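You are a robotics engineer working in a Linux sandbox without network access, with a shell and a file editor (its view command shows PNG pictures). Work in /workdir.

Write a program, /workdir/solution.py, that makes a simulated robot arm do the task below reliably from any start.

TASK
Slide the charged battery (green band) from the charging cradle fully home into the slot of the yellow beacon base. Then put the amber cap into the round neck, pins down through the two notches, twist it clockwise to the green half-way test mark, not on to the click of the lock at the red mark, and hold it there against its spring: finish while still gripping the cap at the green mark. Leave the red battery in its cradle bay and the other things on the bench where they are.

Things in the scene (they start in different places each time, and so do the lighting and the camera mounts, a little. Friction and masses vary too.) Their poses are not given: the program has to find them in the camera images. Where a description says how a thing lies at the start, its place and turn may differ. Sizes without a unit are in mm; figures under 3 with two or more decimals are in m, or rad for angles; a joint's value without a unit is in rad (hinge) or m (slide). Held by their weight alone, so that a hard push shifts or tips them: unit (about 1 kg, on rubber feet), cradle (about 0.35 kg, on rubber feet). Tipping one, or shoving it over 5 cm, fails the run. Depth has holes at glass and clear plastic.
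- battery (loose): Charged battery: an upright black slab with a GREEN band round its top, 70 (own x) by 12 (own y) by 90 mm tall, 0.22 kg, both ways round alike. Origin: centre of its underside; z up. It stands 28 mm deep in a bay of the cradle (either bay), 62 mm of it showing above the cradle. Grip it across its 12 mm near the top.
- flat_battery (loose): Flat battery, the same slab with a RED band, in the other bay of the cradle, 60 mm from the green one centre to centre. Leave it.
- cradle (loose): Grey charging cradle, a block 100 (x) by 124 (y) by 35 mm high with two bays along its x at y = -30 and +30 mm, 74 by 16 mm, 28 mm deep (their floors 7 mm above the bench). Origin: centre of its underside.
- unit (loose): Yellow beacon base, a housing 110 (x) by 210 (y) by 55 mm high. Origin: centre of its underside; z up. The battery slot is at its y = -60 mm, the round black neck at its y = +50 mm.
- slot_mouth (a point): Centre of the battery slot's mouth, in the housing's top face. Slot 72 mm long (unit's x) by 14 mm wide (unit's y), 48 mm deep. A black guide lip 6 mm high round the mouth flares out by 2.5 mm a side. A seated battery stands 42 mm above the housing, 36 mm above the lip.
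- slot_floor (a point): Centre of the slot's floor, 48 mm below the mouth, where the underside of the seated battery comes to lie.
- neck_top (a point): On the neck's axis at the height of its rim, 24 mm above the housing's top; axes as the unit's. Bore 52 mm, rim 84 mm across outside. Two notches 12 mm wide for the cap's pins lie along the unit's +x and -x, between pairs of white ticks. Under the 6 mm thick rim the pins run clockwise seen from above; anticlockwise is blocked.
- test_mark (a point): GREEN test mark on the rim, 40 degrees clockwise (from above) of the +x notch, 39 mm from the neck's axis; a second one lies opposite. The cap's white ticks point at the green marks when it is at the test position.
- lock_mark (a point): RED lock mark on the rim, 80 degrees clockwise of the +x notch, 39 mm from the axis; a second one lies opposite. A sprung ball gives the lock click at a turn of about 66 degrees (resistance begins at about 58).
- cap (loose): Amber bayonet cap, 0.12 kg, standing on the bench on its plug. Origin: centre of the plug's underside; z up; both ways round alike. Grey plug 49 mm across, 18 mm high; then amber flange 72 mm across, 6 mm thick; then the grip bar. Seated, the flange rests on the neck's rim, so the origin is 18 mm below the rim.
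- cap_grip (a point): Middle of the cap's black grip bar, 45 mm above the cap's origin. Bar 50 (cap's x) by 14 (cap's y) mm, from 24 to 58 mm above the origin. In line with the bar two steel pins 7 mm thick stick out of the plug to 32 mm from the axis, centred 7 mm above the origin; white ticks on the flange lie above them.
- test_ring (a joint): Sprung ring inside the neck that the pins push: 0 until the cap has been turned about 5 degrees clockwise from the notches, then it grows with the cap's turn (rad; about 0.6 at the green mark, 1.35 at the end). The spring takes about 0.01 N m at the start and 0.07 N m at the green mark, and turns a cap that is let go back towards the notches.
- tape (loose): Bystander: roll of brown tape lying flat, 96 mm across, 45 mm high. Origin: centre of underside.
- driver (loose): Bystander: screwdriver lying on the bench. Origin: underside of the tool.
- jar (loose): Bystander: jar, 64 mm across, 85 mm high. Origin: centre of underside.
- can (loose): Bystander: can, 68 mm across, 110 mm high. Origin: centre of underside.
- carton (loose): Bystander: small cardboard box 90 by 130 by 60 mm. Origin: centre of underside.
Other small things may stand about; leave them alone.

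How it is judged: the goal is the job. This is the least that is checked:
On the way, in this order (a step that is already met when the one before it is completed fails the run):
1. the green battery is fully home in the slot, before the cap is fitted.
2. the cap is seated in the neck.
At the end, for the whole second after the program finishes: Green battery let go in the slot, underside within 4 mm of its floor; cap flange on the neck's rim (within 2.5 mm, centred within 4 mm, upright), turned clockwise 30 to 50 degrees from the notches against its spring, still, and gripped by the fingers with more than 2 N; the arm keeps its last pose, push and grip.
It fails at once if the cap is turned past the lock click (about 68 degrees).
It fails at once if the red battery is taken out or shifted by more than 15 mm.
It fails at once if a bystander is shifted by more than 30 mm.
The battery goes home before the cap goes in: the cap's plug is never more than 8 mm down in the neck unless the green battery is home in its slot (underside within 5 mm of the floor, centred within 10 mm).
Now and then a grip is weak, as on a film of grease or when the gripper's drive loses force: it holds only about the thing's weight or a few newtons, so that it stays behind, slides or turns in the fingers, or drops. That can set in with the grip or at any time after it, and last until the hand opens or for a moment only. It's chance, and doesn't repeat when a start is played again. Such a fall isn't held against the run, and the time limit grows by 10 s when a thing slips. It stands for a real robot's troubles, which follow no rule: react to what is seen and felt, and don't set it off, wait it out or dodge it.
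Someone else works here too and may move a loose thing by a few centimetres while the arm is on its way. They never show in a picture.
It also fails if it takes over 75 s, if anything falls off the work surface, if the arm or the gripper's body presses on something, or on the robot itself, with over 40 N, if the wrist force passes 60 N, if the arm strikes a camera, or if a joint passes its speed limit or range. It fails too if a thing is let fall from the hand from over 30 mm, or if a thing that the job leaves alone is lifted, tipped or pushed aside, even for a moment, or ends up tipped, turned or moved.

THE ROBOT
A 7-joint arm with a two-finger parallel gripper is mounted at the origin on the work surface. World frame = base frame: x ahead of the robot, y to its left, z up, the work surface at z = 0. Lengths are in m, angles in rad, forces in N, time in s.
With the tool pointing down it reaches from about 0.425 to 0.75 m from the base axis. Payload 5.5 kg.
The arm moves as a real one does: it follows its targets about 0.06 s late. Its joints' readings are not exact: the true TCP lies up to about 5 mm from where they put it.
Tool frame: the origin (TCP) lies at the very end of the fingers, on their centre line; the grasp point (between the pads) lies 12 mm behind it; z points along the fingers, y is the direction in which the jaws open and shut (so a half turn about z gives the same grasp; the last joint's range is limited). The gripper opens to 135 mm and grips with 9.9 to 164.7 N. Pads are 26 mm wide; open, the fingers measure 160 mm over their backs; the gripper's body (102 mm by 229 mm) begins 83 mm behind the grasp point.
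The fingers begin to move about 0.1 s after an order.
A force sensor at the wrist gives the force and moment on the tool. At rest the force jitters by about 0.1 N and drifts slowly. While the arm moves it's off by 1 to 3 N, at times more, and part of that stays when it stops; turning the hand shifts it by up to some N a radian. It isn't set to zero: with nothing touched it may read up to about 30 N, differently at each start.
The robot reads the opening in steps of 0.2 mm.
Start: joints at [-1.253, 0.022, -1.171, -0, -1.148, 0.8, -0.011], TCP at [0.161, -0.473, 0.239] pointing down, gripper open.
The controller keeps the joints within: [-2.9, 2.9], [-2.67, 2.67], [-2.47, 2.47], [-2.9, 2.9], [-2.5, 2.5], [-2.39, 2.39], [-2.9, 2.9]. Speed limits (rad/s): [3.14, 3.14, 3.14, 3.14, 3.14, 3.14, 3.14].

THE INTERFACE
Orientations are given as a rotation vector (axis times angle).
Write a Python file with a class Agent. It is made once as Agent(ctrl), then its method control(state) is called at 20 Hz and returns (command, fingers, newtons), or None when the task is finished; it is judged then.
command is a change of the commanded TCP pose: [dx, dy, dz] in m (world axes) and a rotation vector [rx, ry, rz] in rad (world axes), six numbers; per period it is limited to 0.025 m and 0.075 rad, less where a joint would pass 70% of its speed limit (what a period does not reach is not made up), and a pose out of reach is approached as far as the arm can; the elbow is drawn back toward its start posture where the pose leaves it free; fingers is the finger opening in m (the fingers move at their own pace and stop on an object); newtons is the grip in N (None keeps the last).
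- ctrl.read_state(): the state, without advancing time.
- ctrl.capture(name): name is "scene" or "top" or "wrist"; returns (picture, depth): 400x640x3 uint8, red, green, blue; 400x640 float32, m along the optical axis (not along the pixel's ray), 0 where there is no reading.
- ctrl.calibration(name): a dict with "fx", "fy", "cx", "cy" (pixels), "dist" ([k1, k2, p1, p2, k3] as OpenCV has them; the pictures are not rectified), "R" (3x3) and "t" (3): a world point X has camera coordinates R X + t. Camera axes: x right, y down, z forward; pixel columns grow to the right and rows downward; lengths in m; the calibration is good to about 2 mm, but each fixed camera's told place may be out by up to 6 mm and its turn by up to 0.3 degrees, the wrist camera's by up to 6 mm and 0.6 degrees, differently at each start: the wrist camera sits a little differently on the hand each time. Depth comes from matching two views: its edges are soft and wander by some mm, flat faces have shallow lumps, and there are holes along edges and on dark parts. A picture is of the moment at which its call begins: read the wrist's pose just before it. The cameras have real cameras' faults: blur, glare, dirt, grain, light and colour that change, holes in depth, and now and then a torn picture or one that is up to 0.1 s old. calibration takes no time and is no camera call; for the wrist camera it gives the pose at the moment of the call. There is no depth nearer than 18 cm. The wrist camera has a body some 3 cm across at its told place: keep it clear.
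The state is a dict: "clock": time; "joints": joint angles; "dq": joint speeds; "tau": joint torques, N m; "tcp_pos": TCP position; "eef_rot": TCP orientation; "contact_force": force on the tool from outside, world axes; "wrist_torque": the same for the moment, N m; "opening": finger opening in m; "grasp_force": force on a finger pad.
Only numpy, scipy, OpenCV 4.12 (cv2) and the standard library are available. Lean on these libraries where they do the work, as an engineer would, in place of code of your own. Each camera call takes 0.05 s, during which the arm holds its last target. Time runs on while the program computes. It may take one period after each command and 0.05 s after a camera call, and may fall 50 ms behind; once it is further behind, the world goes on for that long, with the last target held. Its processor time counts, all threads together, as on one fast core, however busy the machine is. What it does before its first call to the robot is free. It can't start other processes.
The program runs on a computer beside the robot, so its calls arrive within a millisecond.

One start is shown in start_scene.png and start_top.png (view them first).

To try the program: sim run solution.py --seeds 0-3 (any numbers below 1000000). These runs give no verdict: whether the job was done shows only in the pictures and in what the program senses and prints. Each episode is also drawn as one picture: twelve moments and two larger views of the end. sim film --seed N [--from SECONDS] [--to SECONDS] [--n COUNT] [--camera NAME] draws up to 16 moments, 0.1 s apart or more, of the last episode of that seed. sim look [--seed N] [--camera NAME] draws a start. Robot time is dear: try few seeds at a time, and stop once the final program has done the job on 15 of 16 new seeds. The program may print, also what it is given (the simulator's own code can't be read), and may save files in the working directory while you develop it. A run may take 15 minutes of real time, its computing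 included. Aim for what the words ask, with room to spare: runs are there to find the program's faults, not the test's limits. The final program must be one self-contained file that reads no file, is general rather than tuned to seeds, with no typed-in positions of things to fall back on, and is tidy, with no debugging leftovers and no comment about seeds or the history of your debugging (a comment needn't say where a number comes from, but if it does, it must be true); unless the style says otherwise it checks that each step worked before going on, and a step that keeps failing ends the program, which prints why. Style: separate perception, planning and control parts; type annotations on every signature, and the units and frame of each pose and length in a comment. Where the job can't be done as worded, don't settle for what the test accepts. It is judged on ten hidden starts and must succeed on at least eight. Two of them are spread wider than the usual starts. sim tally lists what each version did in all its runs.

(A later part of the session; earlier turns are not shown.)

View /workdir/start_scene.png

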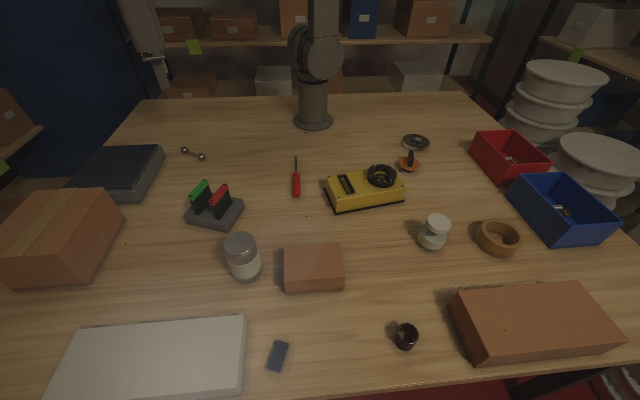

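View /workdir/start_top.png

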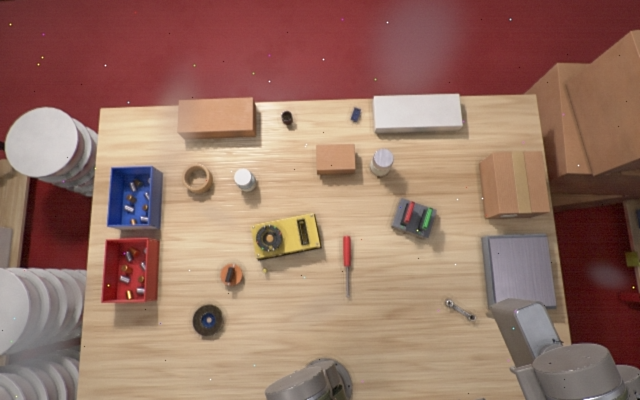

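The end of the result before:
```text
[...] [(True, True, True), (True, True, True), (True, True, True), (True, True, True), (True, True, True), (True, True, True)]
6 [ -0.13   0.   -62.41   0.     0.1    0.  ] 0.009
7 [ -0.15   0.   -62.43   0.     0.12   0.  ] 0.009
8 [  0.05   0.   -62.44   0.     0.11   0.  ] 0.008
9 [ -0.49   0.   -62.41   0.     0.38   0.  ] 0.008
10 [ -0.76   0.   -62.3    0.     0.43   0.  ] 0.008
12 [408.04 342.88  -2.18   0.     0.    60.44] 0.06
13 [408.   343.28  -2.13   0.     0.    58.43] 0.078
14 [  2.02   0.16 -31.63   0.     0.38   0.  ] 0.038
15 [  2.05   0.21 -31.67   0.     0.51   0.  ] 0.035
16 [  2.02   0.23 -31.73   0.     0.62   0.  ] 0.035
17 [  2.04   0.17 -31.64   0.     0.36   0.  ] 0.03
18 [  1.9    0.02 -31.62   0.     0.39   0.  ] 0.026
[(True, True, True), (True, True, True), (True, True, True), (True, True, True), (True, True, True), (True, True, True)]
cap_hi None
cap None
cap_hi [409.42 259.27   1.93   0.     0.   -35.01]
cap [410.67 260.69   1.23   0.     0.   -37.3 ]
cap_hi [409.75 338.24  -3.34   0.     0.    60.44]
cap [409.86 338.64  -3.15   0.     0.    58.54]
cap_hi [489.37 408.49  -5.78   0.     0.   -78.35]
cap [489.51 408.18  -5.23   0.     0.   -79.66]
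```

```bash
cd /workdir; cat > dev/p3_plan.py <<'E'
# ======================================================================================
# Planning
# ======================================================================================

TOOL_DOWN = make_pose(rotvec=(0.0, np.pi, 0.0))  # tool frame in an upright thing's frame
HALF_TURN = upright((0, 0, 0), np.pi)
REACH = (0.43, 0.74)  # distances from the base axis for looking poses, m
CLEAR_HEIGHT = 0.135  # world z that the fingers or their load keep above while crossing the bench, m
OPEN = 0.040  # finger opening round the battery or the cap's bar, m


@dataclass(frozen=True)
class Part:
    """A thing that is picked up and fitted.  Lengths in m, in the thing's own frame."""

    name: str
    thickness: float  # between the pads
    top: float
    grip_height: float  # of the TCP
    seat: Array  # the fitted thing's origin, in the unit's frame
    entry_depth: float  # from the first possible touch to the seat
    least_tcp_height: float  # above the seat, so that the fingers clear the unit
    find: Callable[[View], Optional[Pose]]
    in_hand: Callable[[View], Optional[Pose]]


BATTERY = Part("battery", BATTERY_SIZE[1], BATTERY_SIZE[2], 0.063, SLOT_FLOOR, LIP_TOP - SLOT_FLOOR[2],
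               LIP_TOP - SLOT_FLOOR[2] + 0.002, find_battery, battery_in_hand)
CAP = Part("cap", BAR_WIDTH, BAR_TOP, 0.031, NECK_TOP - (0.0, 0.0, PLUG_HEIGHT), PLUG_HEIGHT,
           FLANGE_TOP - 0.003, find_cap, cap_in_hand)


def azimuth(pose: Pose) -> float:
    """Direction of the pose's origin from the base axis, rad."""
    return float(np.arctan2(pose[1, 3], pose[0, 3]))


def facing_out(thing: Pose) -> Pose:
    """Of a symmetric thing's two alike poses, the one that keeps the last joint near its middle."""
    return thing if thing[:2, 0] @ thing[:2, 3] >= 0 else thing @ HALF_TURN


def at_height(pose: Pose, z: float) -> Pose:
    """The pose moved straight up or down to a world z (m)."""
    return shifted(pose, (0.0, 0.0, z - pose[2, 3]))


def turned(pose: Pose, angle: float) -> Pose:
    """The pose turned anticlockwise (rad, seen from above) about its own origin."""
    return displaced(pose, np.array([0.0, 0.0, 0.0, 0.0, 0.0, angle]))


def tool_over(thing: Pose, height: float) -> Pose:
    """Tool pose on a thing's axis, so high above its origin (m), with the jaws along its y."""
    return facing_out(thing) @ make_pose((0.0, 0.0, height)) @ TOOL_DOWN


def look_pose(thing: Pose, z: float, beyond: float = 0.0) -> Pose:
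    """Tool pose pointing down at world z (m), over a thing or so far beyond it (m), within reach."""
    pose = upright((*thing[:2, 3], z), yaw_of(facing_out(thing))) @ make_pose((beyond, 0.0, 0.0)) @ TOOL_DOWN
    radius = np.hypot(*pose[:2, 3])
    pose[:2, 3] *= np.clip(radius, *REACH) / radius
    return pose


def seat_pose(part: Part, unit: Pose) -> Pose:
    """Pose of the part when it is fitted in the unit (the cap: before it is turned)."""
    return facing_out(unit @ make_pose(part.seat))


def carry_height(held: Optional[Pose]) -> float:
    """World z of the TCP (m) for crossing the bench with a load (its pose in the tool frame) or none."""
    return CLEAR_HEIGHT + (0.015 if held is None else float(held[2, 3]))


def path(start: Pose, goal: Pose, speed: float, period: float) -> list[Pose]:
    """Poses one period (s) apart on a smooth move that curves round the base; top speed in m/s."""
    step = between(start, goal)
    length, angle = np.linalg.norm(step[:3]), np.linalg.norm(step[3:])
    duration = max(1.5 * length / speed, 1.5 * angle / 1.3, np.sqrt(6 * length / 1.2), np.sqrt(angle))
    count = int(duration / period) + 1
    radii = np.hypot(*start[:2, 3]), np.hypot(*goal[:2, 3])
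    poses = []
    for t in np.arange(1, count + 1) / count:
        share = t * t * (3 - 2 * t)
        pose = displaced(start, share * step)
        pose[:2, 3] *= (radii[0] + share * (radii[1] - radii[0])) / np.hypot(*pose[:2, 3])
        poses.append(pose)
    return poses


E
cat > dev/p4_ctl.py <<'E'
# ======================================================================================
# Control
# ======================================================================================

PERIOD = 0.05  # s
GRIP_FORCE = 50.0  # N


class StepFailed(Exception):
    """A step did not work; it may be tried again."""


class GaveUp(Exception):
    """A step keeps failing."""


class Arm:
    """Motions of the arm and the fingers.  Each is a generator of one command per period."""

    LAG = 1.3  # periods by which the arm trails its target

    def __init__(self, state: dict[str, Any]) -> None:
        self.state = state
        self.target = self.pose  # where the TCP is meant to be
        self.commanded = self.pose  # what the robot was told: the target and the trim
        self.trim = np.zeros(6)  # m and rad, world axes
        self.last_step = np.zeros(6)  # m and rad, world axes
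        self.fingers = float(state["opening"])  # m
        self.zero_force = np.array(state["contact_force"])  # N, world axes
        self.zero_torque = np.array(state["wrist_torque"])  # N m, world axes

    @property
    def pose(self) -> Pose:
        """The TCP's pose as the joints read it."""
        return make_pose(self.state["tcp_pos"], self.state["eef_rot"])

    @property
    def force(self) -> Array:
        """Force on the tool since the last taring, N, world axes."""
        return self.state["contact_force"] - self.zero_force

    def tare(self) -> None:
        """Take the present wrist readings as those of no contact."""
        self.zero_force = np.array(self.state["contact_force"])
        self.zero_torque = np.array(self.state["wrist_torque"])

    def step(self, target: Pose, fine: bool = False) -> Steps[None]:
        """One period towards a target.

        Joint friction leaves errors of a mm or two, which a fine step trims.  The trim is
        proportional only: an integrating one hunts against the friction.
        """
        error = between(self.pose, self.target) - self.LAG * self.last_step
        self.trim += 0.5 * (fine * np.clip(error, -0.003, 0.003) - self.trim)
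        self.last_step, self.target = between(self.target, target), target
        previous, self.commanded = self.commanded, displaced(target, self.trim)
        yield between(previous, self.commanded)

    def wait(self, seconds: float, fine: bool = False) -> Steps[None]:
        """Hold the target."""
        for _ in range(round(seconds / PERIOD)):
            yield from self.step(self.target, fine)

    def relax(self, lift: float = 0.0) -> None:
        """Stop pushing: aim at where the hand is, or a little above it (m)."""
        self.target = shifted(self.pose, (0.0, 0.0, lift))
        self.trim, self.last_step = np.zeros(6), np.zeros(6)

    def move(self, goal: Pose, speed: float = 0.40) -> Steps[None]:
        """Move through free space (top speed in m/s), stopping if something is in the way."""
        start = self.state["contact_force"]
        for pose in path(self.target, goal, speed, PERIOD):
            yield from self.step(pose)
            push = self.state["contact_force"] - start
            if np.linalg.norm(push) > 20 and push @ self.last_step[:3] < 0 < np.linalg.norm(self.force) - 20:
                self.relax(0.002)
                yield from self.wait(0.2)
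                raise StepFailed("the hand met something on its way")

    def reach(self, goal: Pose, speed: float = 0.40, fine: bool = False) -> Steps[None]:
        """Move, come to rest, and make up what the robot's limits cut from the commands."""
        for _ in range(2):
            yield from self.move(goal, speed)
            yield from self.wait(0.1)
            yield from self.wait(0.15, fine)
            error = between(self.pose, goal)
            if np.linalg.norm(error[:3]) < 0.008 and np.linalg.norm(error[3:]) < 0.03:
                return
            self.relax()
            self.commanded = self.target

    def rise(self, z: float, speed: float = 0.30) -> Steps[None]:
        """Move straight up to a world z (m), unless the hand is higher already."""
        if self.target[2, 3] < z - 0.002:
            yield from self.move(at_height(self.target, z), speed)

    def travel(self, goal: Pose, z: float) -> Steps[None]:
        """Reach a goal, crossing the bench no lower than world z (m) if the way is long."""
        if np.linalg.norm(between(self.target, goal)[:2]) > 0.04:
            yield from self.rise(z)
            if goal[2, 3] < z - 0.002:
                yield from self.move(at_height(goal, z))
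        yield from self.reach(goal)

    def give_way(self) -> Array:
        """The sideways shift (m, world axes) for one period that eases a sideways force."""
        sideways = self.force * (1, 1, 0)
        size = float(np.linalg.norm(sideways))
        return sideways / max(size, 1e-6) * np.clip(0.00005 * (size - 2.5), 0.0, 0.0003)

    def lower(self, z: float, speed: float, limit: float) -> Steps[bool]:
        """Go down to world z (m) at a steady speed (m/s); True if a force of limit (N) stopped it."""
        while self.target[2, 3] > z + 1e-6:
            drop = min(speed * PERIOD, self.target[2, 3] - z)
            yield from self.step(shifted(self.target, self.give_way() - (0.0, 0.0, drop)), fine=True)
            if self.force[2] > limit or np.linalg.norm(self.force[:2]) > 15:
                self.relax(0.0005)
                return True
        return False

    def twist(self, angle: float) -> Steps[None]:
        """Turn the hand anticlockwise (rad) about the vertical, giving way to forces."""
        count = int(max(abs(angle) / 0.4, 0.3) / PERIOD)
        for share in np.diff(0.5 - 0.5 * np.cos(np.linspace(0, np.pi, count + 1))):
            yield from self.ease(angle * share)
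            if (self.state["wrist_torque"] - self.zero_torque)[2] * -np.sign(angle) > 0.5:
                self.relax()
                raise StepFailed("the cap is blocked")

    def ease(self, turn: float = 0.0) -> Steps[None]:
        """One period in contact: give way to any force, and turn about the vertical (rad)."""
        excess = self.force[2] - np.clip(self.force[2], -3.0, 5.0)
        give = self.give_way() + (0.0, 0.0, np.clip(0.00001 * excess, -0.0001, 0.0001))
        # The target stays near the hand, or it would run on while friction holds the joints.
        ahead = np.clip(between(self.pose, self.target)[:3] + give, -0.0008, 0.0008)
        target = turned(self.target, turn)
        target[:3, 3] = self.pose[:3, 3] + ahead
        yield from self.step(target)

    def set_fingers(self, opening: float) -> Steps[None]:
        """Order an opening (m) and wait until the fingers have stopped."""
        self.fingers = opening
        yield from self.wait(0.2)
        for _ in range(20):
            before = self.state["opening"]
            yield from self.wait(PERIOD)
            if abs(self.state["opening"] - before) < 0.0005:
                return

    def holds(self, thickness: float) -> bool:
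        """Whether the fingers press on something about so thick (m)."""
        return self.fingers < thickness and -0.003 < self.state["opening"] - thickness < 0.006

    def grips_firmly(self, thickness: float) -> bool:
        """Whether the pads lie flat on something so thick (m) with the force that was ordered."""
        return abs(self.state["opening"] - thickness) < 0.0015 and self.state["grasp_force"] > GRIP_FORCE / 2


class Job:
    """The task, step by step.  Each attempt starts from what is seen, not from what was meant."""

    ATTEMPTS = 5

    def __init__(self, arm: Arm, eyes: Eyes) -> None:
        self.arm, self.eyes = arm, eyes
        self.unit = np.eye(4)  # latest estimate
        self.places: dict[str, Pose] = {}  # where each part was last seen or lost

    def say(self, text: str) -> None:
        """Print a line of progress."""
        print(f"{self.arm.state['clock']:5.1f} s  {text}")

    def run(self) -> Steps[None]:
        """The whole job."""
        try:
            yield from self.insist("survey", self.survey)
            yield from self.insist("camera calibration", self.calibrate)
            yield from self.insist("battery", self.fit_battery)
            yield from self.insist("cap", self.fit_cap)
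        except GaveUp as reason:
            self.say(f"giving up: {reason}")

    def insist(self, name: str, attempt: Callable[[], Steps[None]]) -> Steps[None]:
        """Repeat an attempt until it works, a few times at most."""
        for _ in range(self.ATTEMPTS):
            try:
                yield from attempt()
                return
            except StepFailed as reason:
                self.say(f"{name}: {reason}")
        raise GaveUp(f"the {name} step failed {self.ATTEMPTS} times")

    # ------------------------------------------------------------ finding things

    def survey(self) -> Steps[None]:
        """Find everything roughly while the arm is still out of the way."""
        yield from self.arm.wait(PERIOD)
        found = [self.eyes.overview(finder) for finder in (Overview.unit, Overview.battery, Overview.cap)]
        missing = [name for name, pose in zip(("unit", "battery", "cap"), found) if pose is None]
        if missing:
            raise StepFailed(f"the fixed cameras do not show the {' or the '.join(missing)}")
        self.unit, self.places[BATTERY.name], self.places[CAP.name] = found

    def sight_unit(self) -> Optional[UnitSighting]:
        """Look for the unit from where the hand is, and keep its pose."""
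        sighting = self.eyes.find(lambda view: find_unit(view, self.unit))
        if sighting is not None:
            self.unit = sighting.pose
        return sighting

    def locate_unit(self, goal: Pose) -> Steps[UnitSighting]:
        """Sight the unit from a tool pose, or else from higher up."""
        for extra in (0.0, 0.10):
            yield from self.arm.travel(shifted(goal, (0.0, 0.0, extra)), goal[2, 3])
            sighting = self.sight_unit()
            if sighting is not None:
                return sighting
        raise StepFailed("the wrist camera does not find the unit")

    def calibrate(self) -> Steps[None]:
        """Find how the wrist camera sits by turning the hand over the unit."""
        self.arm.fingers = OPEN
        centre = look_pose(self.unit @ make_pose((0.0, 0.015, 0.0)), 0.18, 0.015)
        sightings = []
        for turn in (-0.7, 0.0, 0.7):
            sightings.append((yield from self.locate_unit(turned(centre, turn))))
        result = calibrate_wrist(sightings)
        if result is None:
            raise StepFailed("the views of the unit disagree")
        self.eyes.calibration, self.unit = result

    def locate(self, part: Part) -> Steps[Pose]:
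        """Find a part from above its last known place, or else from higher up."""
        self.arm.fingers = OPEN
        for z in (carry_height(None), 0.28):
            yield from self.arm.travel(look_pose(self.places[part.name], z, 0.015), carry_height(None))
            pose = self.eyes.find(part.find)
            if pose is not None:
                self.places[part.name] = pose
                return pose
        raise StepFailed("the wrist camera does not find it")

    # ------------------------------------------------------------ handling a part

    def check_hold(self, part: Part) -> Pose:
        """The held part's pose in the tool frame, as it is now."""
        held = self.eyes.find(part.in_hand, 3) if self.arm.holds(part.thickness) else None
        if held is None:
            raise StepFailed("it is not in the fingers")
        self.places[part.name] = self.arm.pose @ held
        return held

    def pick(self, part: Part, pose: Pose) -> Steps[None]:
        """Grip a part that was seen at a pose."""
        arm = self.arm
        yield from arm.travel(tool_over(pose, part.top + 0.035), carry_height(None))
        closer = self.eyes.find(part.find)
        if closer is None or np.linalg.norm(between(pose, closer)[:3]) > 0.015:
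            raise StepFailed("it has moved")
        arm.tare()
        yield from arm.reach(tool_over(closer, part.grip_height), 0.10, fine=True)
        between_pads = self.eyes.find(part.in_hand)
        if between_pads is None or abs(between_pads[1, 3]) > 0.004:
            yield from arm.move(tool_over(closer, part.top + 0.035))
            raise StepFailed("it is not between the pads")
        self.say(f"DBG between {np.round(between_pads[:3,3]*1e3,1)} err {np.round(between(arm.target,arm.pose)[:3]*1e3,1)}")
        yield from arm.set_fingers(0.0)
        if not arm.grips_firmly(part.thickness):
            yield from arm.set_fingers(OPEN)
            raise StepFailed("the grip is weak")

    def lift(self, part: Part) -> Steps[None]:
        """Lift the gripped part a little and see that it comes along; if not, put it back."""
        arm = self.arm
        start, before = arm.target, self.check_hold(part)
        yield from arm.reach(shifted(start, (0.0, 0.0, 0.012)), 0.10)
        after = self.eyes.find(part.in_hand, 3)
        slid = 0.012 if after is None else after[2, 3] - before[2, 3]
        if slid > 0.002 or not arm.grips_firmly(part.thickness):
            yield from arm.lower(start[2, 3] + max(slid, 0.0), 0.025, 6.0)
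            yield from arm.set_fingers(OPEN)
            raise StepFailed("it slips in the fingers")

    def line_up(self, part: Part) -> Steps[Pose]:
        """Bring the held part just above its seat.  Returns the tool pose at which it is seated."""
        arm = self.arm
        held = self.check_hold(part)
        neck = self.unit @ make_pose(NECK_TOP)
        view_from = (look_pose(neck, carry_height(held), 0.05) if part is CAP else
                     look_pose(self.unit @ make_pose((0.0, -0.025, 0.0)), carry_height(held)))
        yield from self.locate_unit(view_from)
        for attempt in range(4):
            held = self.check_hold(part)
            seated = seat_pose(part, self.unit) @ np.linalg.inv(held)
            above = shifted(seated, (0.0, 0.0, part.entry_depth + 0.018))
            error = between(arm.target, above)
            self.say(f"DBG held {np.round(held[:3,3]*1e3,1)} {np.degrees(held[2,0]):.1f} err {np.round(error*1e3,1)} F {arm.state['grasp_force']:.0f}")
            if attempt > 0 and np.linalg.norm(error[:3]) < 0.004 and np.linalg.norm(error[3:]) < 0.03:
                yield from arm.move(above)
                return seated
            yield from arm.rise(above[2, 3])
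            yield from arm.reach(above, 0.2)
            if self.sight_unit() is None:
                yield from self.locate_unit(view_from)
        raise StepFailed("it will not stay lined up")

    def gap(self, part: Part) -> Array:
        """How far the held part's origin is from its seat, m, in the unit's axes."""
        return transform(np.linalg.inv(self.unit), (self.arm.pose @ self.check_hold(part))[:3, 3]) - part.seat

    def insert(self, part: Part, seated: Pose) -> Steps[None]:
        """Lower the lined-up part until it touches down."""
        arm = self.arm
        z = seated[2, 3]
        lowest = max(z - 0.004, seat_pose(part, self.unit)[2, 3] + part.least_tcp_height)
        arm.tare()
        stages = [(z + part.entry_depth - 0.008, 0.020, 8.0), (z + 0.003, 0.030, 10.0), (z - 0.004, 0.010, 6.0)]
        for depth, speed, limit in stages:
            if (yield from arm.lower(max(depth, lowest), speed, limit)):
                break
        self.say(f"DBG stop {np.round(between(seated,arm.pose)[:3]*1e3,1)} F {np.round(arm.force,1)}")
        for _ in range(4):
            yield from arm.ease()

    def take(self, part: Part, pose: Pose) -> Steps[None]:
        """Pick a part up from a pose."""
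        yield from self.pick(part, pose)
        yield from self.lift(part)

    # ------------------------------------------------------------ the battery

    def battery_is_home(self, battery: Pose) -> bool:
        """Whether a battery at this pose is fully home in the slot."""
        self.sight_unit()
        off = transform(np.linalg.inv(self.unit), battery[:3, 3]) - SLOT_FLOOR
        self.say(f"DBG home {np.round(off*1e3,1)}")
        return bool(np.linalg.norm(off[:2]) < 0.006 and abs(off[2]) < 0.0025)

    def fit_battery(self) -> Steps[None]:
        """Put the charged battery home in the slot and let it go."""
        arm = self.arm
        if not arm.holds(BATTERY.thickness):
            battery = yield from self.locate(BATTERY)
            if self.battery_is_home(battery):
                return
            yield from self.take(BATTERY, battery)
        seated = yield from self.line_up(BATTERY)
        yield from self.insert(BATTERY, seated)
        gap = self.gap(BATTERY)
        if gap[2] > 0.015:
            raise StepFailed(f"it stopped {gap[2] * 1000:.0f} mm above the slot's floor")
        yield from arm.set_fingers(OPEN)
        if not self.battery_is_home((yield from self.locate(BATTERY))):
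            raise StepFailed("it is not fully home")
        self.say("the battery is home")

    # ------------------------------------------------------------ the cap

    def cap_turn(self) -> float:
        """The held cap's clockwise turn from the notches, rad."""
        return wrap(yaw_of(self.unit) - yaw_of(self.arm.pose), np.pi)

    def fit_cap(self) -> Steps[None]:
        """Seat the cap, turn it to the test mark and hold it there."""
        arm = self.arm
        if not arm.holds(CAP.thickness):
            yield from self.take(CAP, (yield from self.locate(CAP)))
        seated = yield from self.line_up(CAP)
        yield from self.insert(CAP, seated)
        gap = self.gap(CAP)
        self.say(f"DBG gap {np.round(gap*1e3,1)}")
        if gap[2] > 0.002:
            raise StepFailed(f"it stopped {gap[2] * 1000:.0f} mm above its seat")
        yield from arm.twist(self.cap_turn() - TEST_TURN)
        for _ in range(8):
            yield from arm.ease()
        s=self.sight_unit()
        self.say(f"DBG end {s and len(s.places)} gap {np.round(self.gap(CAP)*1e3,1)} turn {np.degrees(self.cap_turn()):.1f} F {np.round(arm.force,1)} grip {arm.state['grasp_force']:.0f}")
        for _ in range(4):
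            yield from arm.wait(.25)
        self.say(f"DBG F {np.round(arm.force,1)}")


class Agent:
    """Runs the job, one command per call."""

    def __init__(self, ctrl: Any) -> None:
        self.arm = Arm(ctrl.read_state())
        self.eyes = Eyes(ctrl)
        self.steps = Job(self.arm, self.eyes).run()

    def control(self, state: dict[str, Any]) -> Optional[tuple[Array, float, float]]:
        """The next command (m and rad, world axes), finger opening (m) and grip (N); None at the end."""
        self.arm.state = state
        command = next(self.steps, None)
        return None if command is None else (command, self.arm.fingers, GRIP_FORCE)
E
cat > dev/build.sh <<'E'
cat dev/p1_head.py dev/p2_perc.py dev/p3_plan.py dev/p4_ctl.py > solution.py
cat solution.py dev/rec.py > dev/run.py
E
sh dev/build.sh; sim run dev/run.py --seeds 0-3 | cut -c1-230
```

```text
seed 0: stopped at 29.96 s: the program stopped with an error, or used up its computing time (29.96 s, 0.21 s of it while the program computed)
  peaks (forces smoothed over 0.04 s; joint_speed as a share of its limit): {'wrist_N': 22.19, 'joint_speed': 0.52}
  printed:
    Traceback (most recent call last):
      File "/workdir/dev/run.py", line 1135, in control
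        if r is None or len(s.log)%150==0: s.save()
                                           ~~~~~~^^
      File "/workdir/dev/run.py", line 1130, in save
        _pk.dump((s.c.shots,s.log,cal.mount,cal.depth_scale),open(s.name,'wb'))
        ~~~~~~~~^^^^^^^^^^^^^^^^^^^^^^^^^^^^^^^^^^^^^^^^^^^^^^^^^^^^^^^^^^^^^^^
    OSError: [Errno 27] File too large
    REC data/run_224258597.pkl
      7.1 s  DBG home [  51.8 -240.3   -2.1]
      9.2 s  DBG between [-1.5  0.  62.7] err [-1.  -1.9 -0.2]
     12.5 s  DBG held [-0.9  0.  62.7] 0.3 err [-10.6 -32.5 -56.7  -7.    6.3  -0.3] F 50
     13.4 s  DBG held [-0.8  0.  62.7] 0.3 err [ 0.3  0.6 -0.4 -0.1 -0.5 -0.3] F 50
     14.9 s  DBG stop [-0.3 -2.  48.1] F [-1.5  5.8 20.6]
     15.1 s  battery: it stopped 46 mm above the slot's floor
     16.2 s  DBG held [-1.2  0.  62.7] 0.0 err [-11.1 -35.  -56.6  -5.9  10.1   1. ] F 50
     17.1 s  DBG held [-1.2  0.  62.7] -0.0 err [ 0.3  0.7 -0.5  0.3  0.8  0.6] F 50
     18.6 s  DBG stop [-0.5 -1.9 48.1] F [-2.   5.8 21.3]
     18.8 s  battery: it stopped 46 mm above the slot's floor
     19.9 s  DBG held [-1.   0.  62.7] 0.1 err [-11.2 -34.9 -56.4  -6.4   8.3  -0.9] F 50
     20.8 s  DBG held [-1.1  0.  62.7] 0.1 err [ 0.5  0.7 -0.8  0.4  1.3  0.9] F 50
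     22.3 s  DBG stop [-0.1 -2.2 48.2] F [-0.3  7.1 21.7]
     22.5 s  battery: it stopped 46 mm above the slot's floor
     23.6 s  DBG held [-1.3  0.  62.7] -0.1 err [-11.2 -35.1 -56.6  -5.3  12.2   0.2] F 50
     24.5 s  DBG held [-1.   0.  62.7] 0.1 err [ 0.3  0.6 -0.5 -1.2 -4.   0.2] F 50
     26.0 s  DBG stop [-0.4 -1.9 48.1] F [-1.2  5.9 18.6]
     26.2 s  battery: it stopped 46 mm above the slot's floor
     27.3 s  DBG held [-1.   0.  62.6] 0.2 err [-11.  -35.  -56.7  -6.6   7.6   0.6] F 50
     28.2 s  DBG held [-1.2  0.  62.7] 0.0 err [ 0.3  0.7 -0.5  0.9  2.9  0.4] F 50
     29.7 s  DBG stop [-0.4 -1.9 48.1] F [-1.3  5.5 18.6]
     29.9 s  battery: it stopped 46 mm above the slot's floor
     29.9 s  giving up: the battery step failed 5 times
seed 1: stopped at 30.52 s: the program stopped with an error, or used up its computing time (30.52 s, 0.27 s of it while the program computed)
  peaks (forces smoothed over 0.04 s; joint_speed as a share of its limit): {'wrist_N': 30.15, 'joint_speed': 0.39}
  printed:
    Traceback (most recent call last):
      File "/workdir/dev/run.py", line 1135, in control
        if r is None or len(s.log)%150==0: s.save()
                                           ~~~~~~^^
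      File "/workdir/dev/run.py", line 1130, in save
        _pk.dump((s.c.shots,s.log,cal.mount,cal.depth_scale),open(s.name,'wb'))
        ~~~~~~~~^^^^^^^^^^^^^^^^^^^^^^^^^^^^^^^^^^^^^^^^^^^^^^^^^^^^^^^^^^^^^^^
    OSError: [Errno 27] File too large
    REC data/run_224258598.pkl
      7.8 s  DBG home [-231.3 -255.3   -1.8]
      9.8 s  DBG between [-1.6  0.  62. ] err [-3.5 -4.6 -1. ]
     13.3 s  DBG held [-1.5  0.  61.7] 0.4 err [  7.8 -33.7 -58.   -0.8   1.5   0.1] F 49
     14.2 s  DBG held [-1.4  0.  62.1] 0.5 err [-0.   0.1  0.3  0.3 -1.1 -0.2] F 49
     15.5 s  DBG stop [-0.6 -2.1 52.4] F [4.5 4.6 9.3]
     15.7 s  battery: it stopped 46 mm above the slot's floor
     16.7 s  DBG held [-0.4  0.  66. ] 1.3 err [  7.8 -35.5 -57.9   3.5 -14.   -1.9] F 50
     17.7 s  DBG held [-0.4  0.  66.1] 1.3 err [-0.   0.2 -0.2  0.1 -0.5  0.5] F 50
     19.2 s  DBG stop [-0.8 -2.1 47.7] F [-1.5  4.8 25.9]
     19.4 s  battery: it stopped 45 mm above the slot's floor
     20.4 s  DBG held [ 0.   0.  66.1] 1.5 err [  8.1 -34.6 -58.    4.3 -16.9  -1.3] F 50
     21.4 s  DBG held [-0.  0. 66.] 1.5 err [-0.   0.2 -0.4 -0.1  0.5 -0.3] F 50
     22.9 s  DBG stop [-1.1 -2.1 48.2] F [ 0.7  3.3 12.3]
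     23.1 s  battery: it stopped 46 mm above the slot's floor
     24.1 s  DBG held [-0.4  0.  66. ] 1.3 err [  7.  -36.5 -58.1   3.6 -14.5  -4.2] F 50
     25.1 s  DBG held [-0.4  0.  66.1] 1.3 err [-0.1  0.2 -0.2 -0.1  0.5  0.3] F 50
     26.6 s  DBG stop [-0.8 -1.6 47.6] F [ 1.6  2.  12.8]
     26.8 s  battery: it stopped 43 mm above the slot's floor
     27.8 s  DBG held [-0.4  0.  66.1] 1.4 err [  6.9 -35.6 -58.    3.6 -14.9  -3.9] F 50
     28.8 s  DBG held [ 0.3  0.  66. ] 1.7 err [ 0.2  0.3 -0.4  1.4 -5.3  0.5] F 50
     30.3 s  DBG stop [-1.3 -1.9 48.1] F [ 0.4  1.7 11. ]
     30.5 s  battery: it stopped 45 mm above the slot's floor
     30.5 s  giving up: the battery step failed 5 times
seed 2: ran (36.11 s, 0.26 s of it while the program computed)
  peaks (forces smoothed over 0.04 s; joint_speed as a share of its limit): {'wrist_N': 11.65, 'joint_speed': 0.4}; upsets: ['unit was moved 19 mm at 2.5 s']
  printed:
    REC data/run_224258593.pkl
      7.1 s  DBG home [ 112.4 -187.1    1.4]
      9.2 s  DBG between [ 0.4  0.  62.7] err [-0.5 -0.5 -0.4]
     12.4 s  DBG held [ 1.5  0.  62.5] 1.0 err [ -2.4 -34.6 -59.7  -0.   -7.6  -0.3] F 50
     13.4 s  DBG held [ 0.2  0.  62.5] 0.3 err [-0.1  0.1 -0.1  1.2 12.1 -0.7] F 50
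     16.8 s  DBG stop [ 0.  -0.   0.2] F [-3.6  0.7 11.5]
     18.4 s  DBG home [ 0.7 -0.   0.1]
     18.4 s  the battery is home
     24.1 s  DBG between [-0.5 -0.7 30.8] err [-0.2 -0.7 -0.3]
     28.3 s  DBG held [-0.3 -0.2 30.5] 0.6 err [-50.6   4.8 -41.3   0.6  -1.2   1.3] F 50
     29.3 s  DBG held [-0.2 -0.4 30.5] 0.6 err [ 0.1 -0.1 -0.1 -0.  -0.1 -0. ] F 50
     31.4 s  DBG stop [ 0.1 -0.5 -0.1] F [-0.2  0.3  7. ]
     31.6 s  DBG gap [ 0.2 -0.3 -0.1]
     33.7 s  DBG end 7 gap [ 0.7 -0.4  0.3] turn 39.8 F [-0.2 -2.9  9.1] grip 50
     34.8 s  DBG F [-0.1 -3.   9. ]
seed 3: ran (33.29 s, 0.19 s of it while the program computed)
  peaks (forces smoothed over 0.04 s; joint_speed as a share of its limit): {'wrist_N': 12.76, 'joint_speed': 0.39}; upsets: ['unit was moved 25 mm at 1.9 s']
  printed:
    REC data/run_224258591.pkl
      7.2 s  DBG home [ -59.8 -213.1   -0.5]
      9.2 s  DBG between [ 0.5  0.  62.7] err [-0.3 -0.1 -0.3]
     12.5 s  DBG held [ 0.1  0.  62.5] 0.1 err [  6.  -34.3 -56.4  -1.4   6.5   0.3] F 50
     13.4 s  DBG held [-0.   0.  62.5] -0.0 err [-0.   0.3 -0.1 -0.2  1.2 -0.1] F 50
     16.7 s  DBG stop [0.  0.2 0.4] F [-2.6 -0.7  8.1]
     18.3 s  DBG home [0.2 0.4 0.2]
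     18.3 s  the battery is home
     22.1 s  DBG between [-0.3  0.6 30.5] err [-0.6 -0.2 -0.4]
     25.4 s  DBG held [-0.4  0.5 30.3] 0.5 err [-49.8  -9.2 -38.   -0.   -1.8   0.7] F 50
     26.4 s  DBG held [-0.3  0.4 30.3] 0.4 err [ 0.1  0.4 -0.  -0.3  2.1  0.6] F 50
     28.5 s  DBG stop [ 0.   0.2 -0.2] F [-1.6 -0.9 12.3]
     28.7 s  DBG gap [ 0.2  0.3 -0.2]
     30.9 s  DBG end 6 gap [-0.  -0.3  0.4] turn 39.9 F [ 2.1  1.1 13. ] grip 50
     32.0 s  DBG F [ 2.  1. 13.]
seed 0 drawn, picture: /workdir/pics/film_20_0.png
seed 1 drawn, picture: /workdir/pics/film_20_1.png
seed 2 drawn, picture: /workdir/pics/film_20_2.png
seed 3 drawn, picture: /workdir/pics/film_20_3.png
4 run
```

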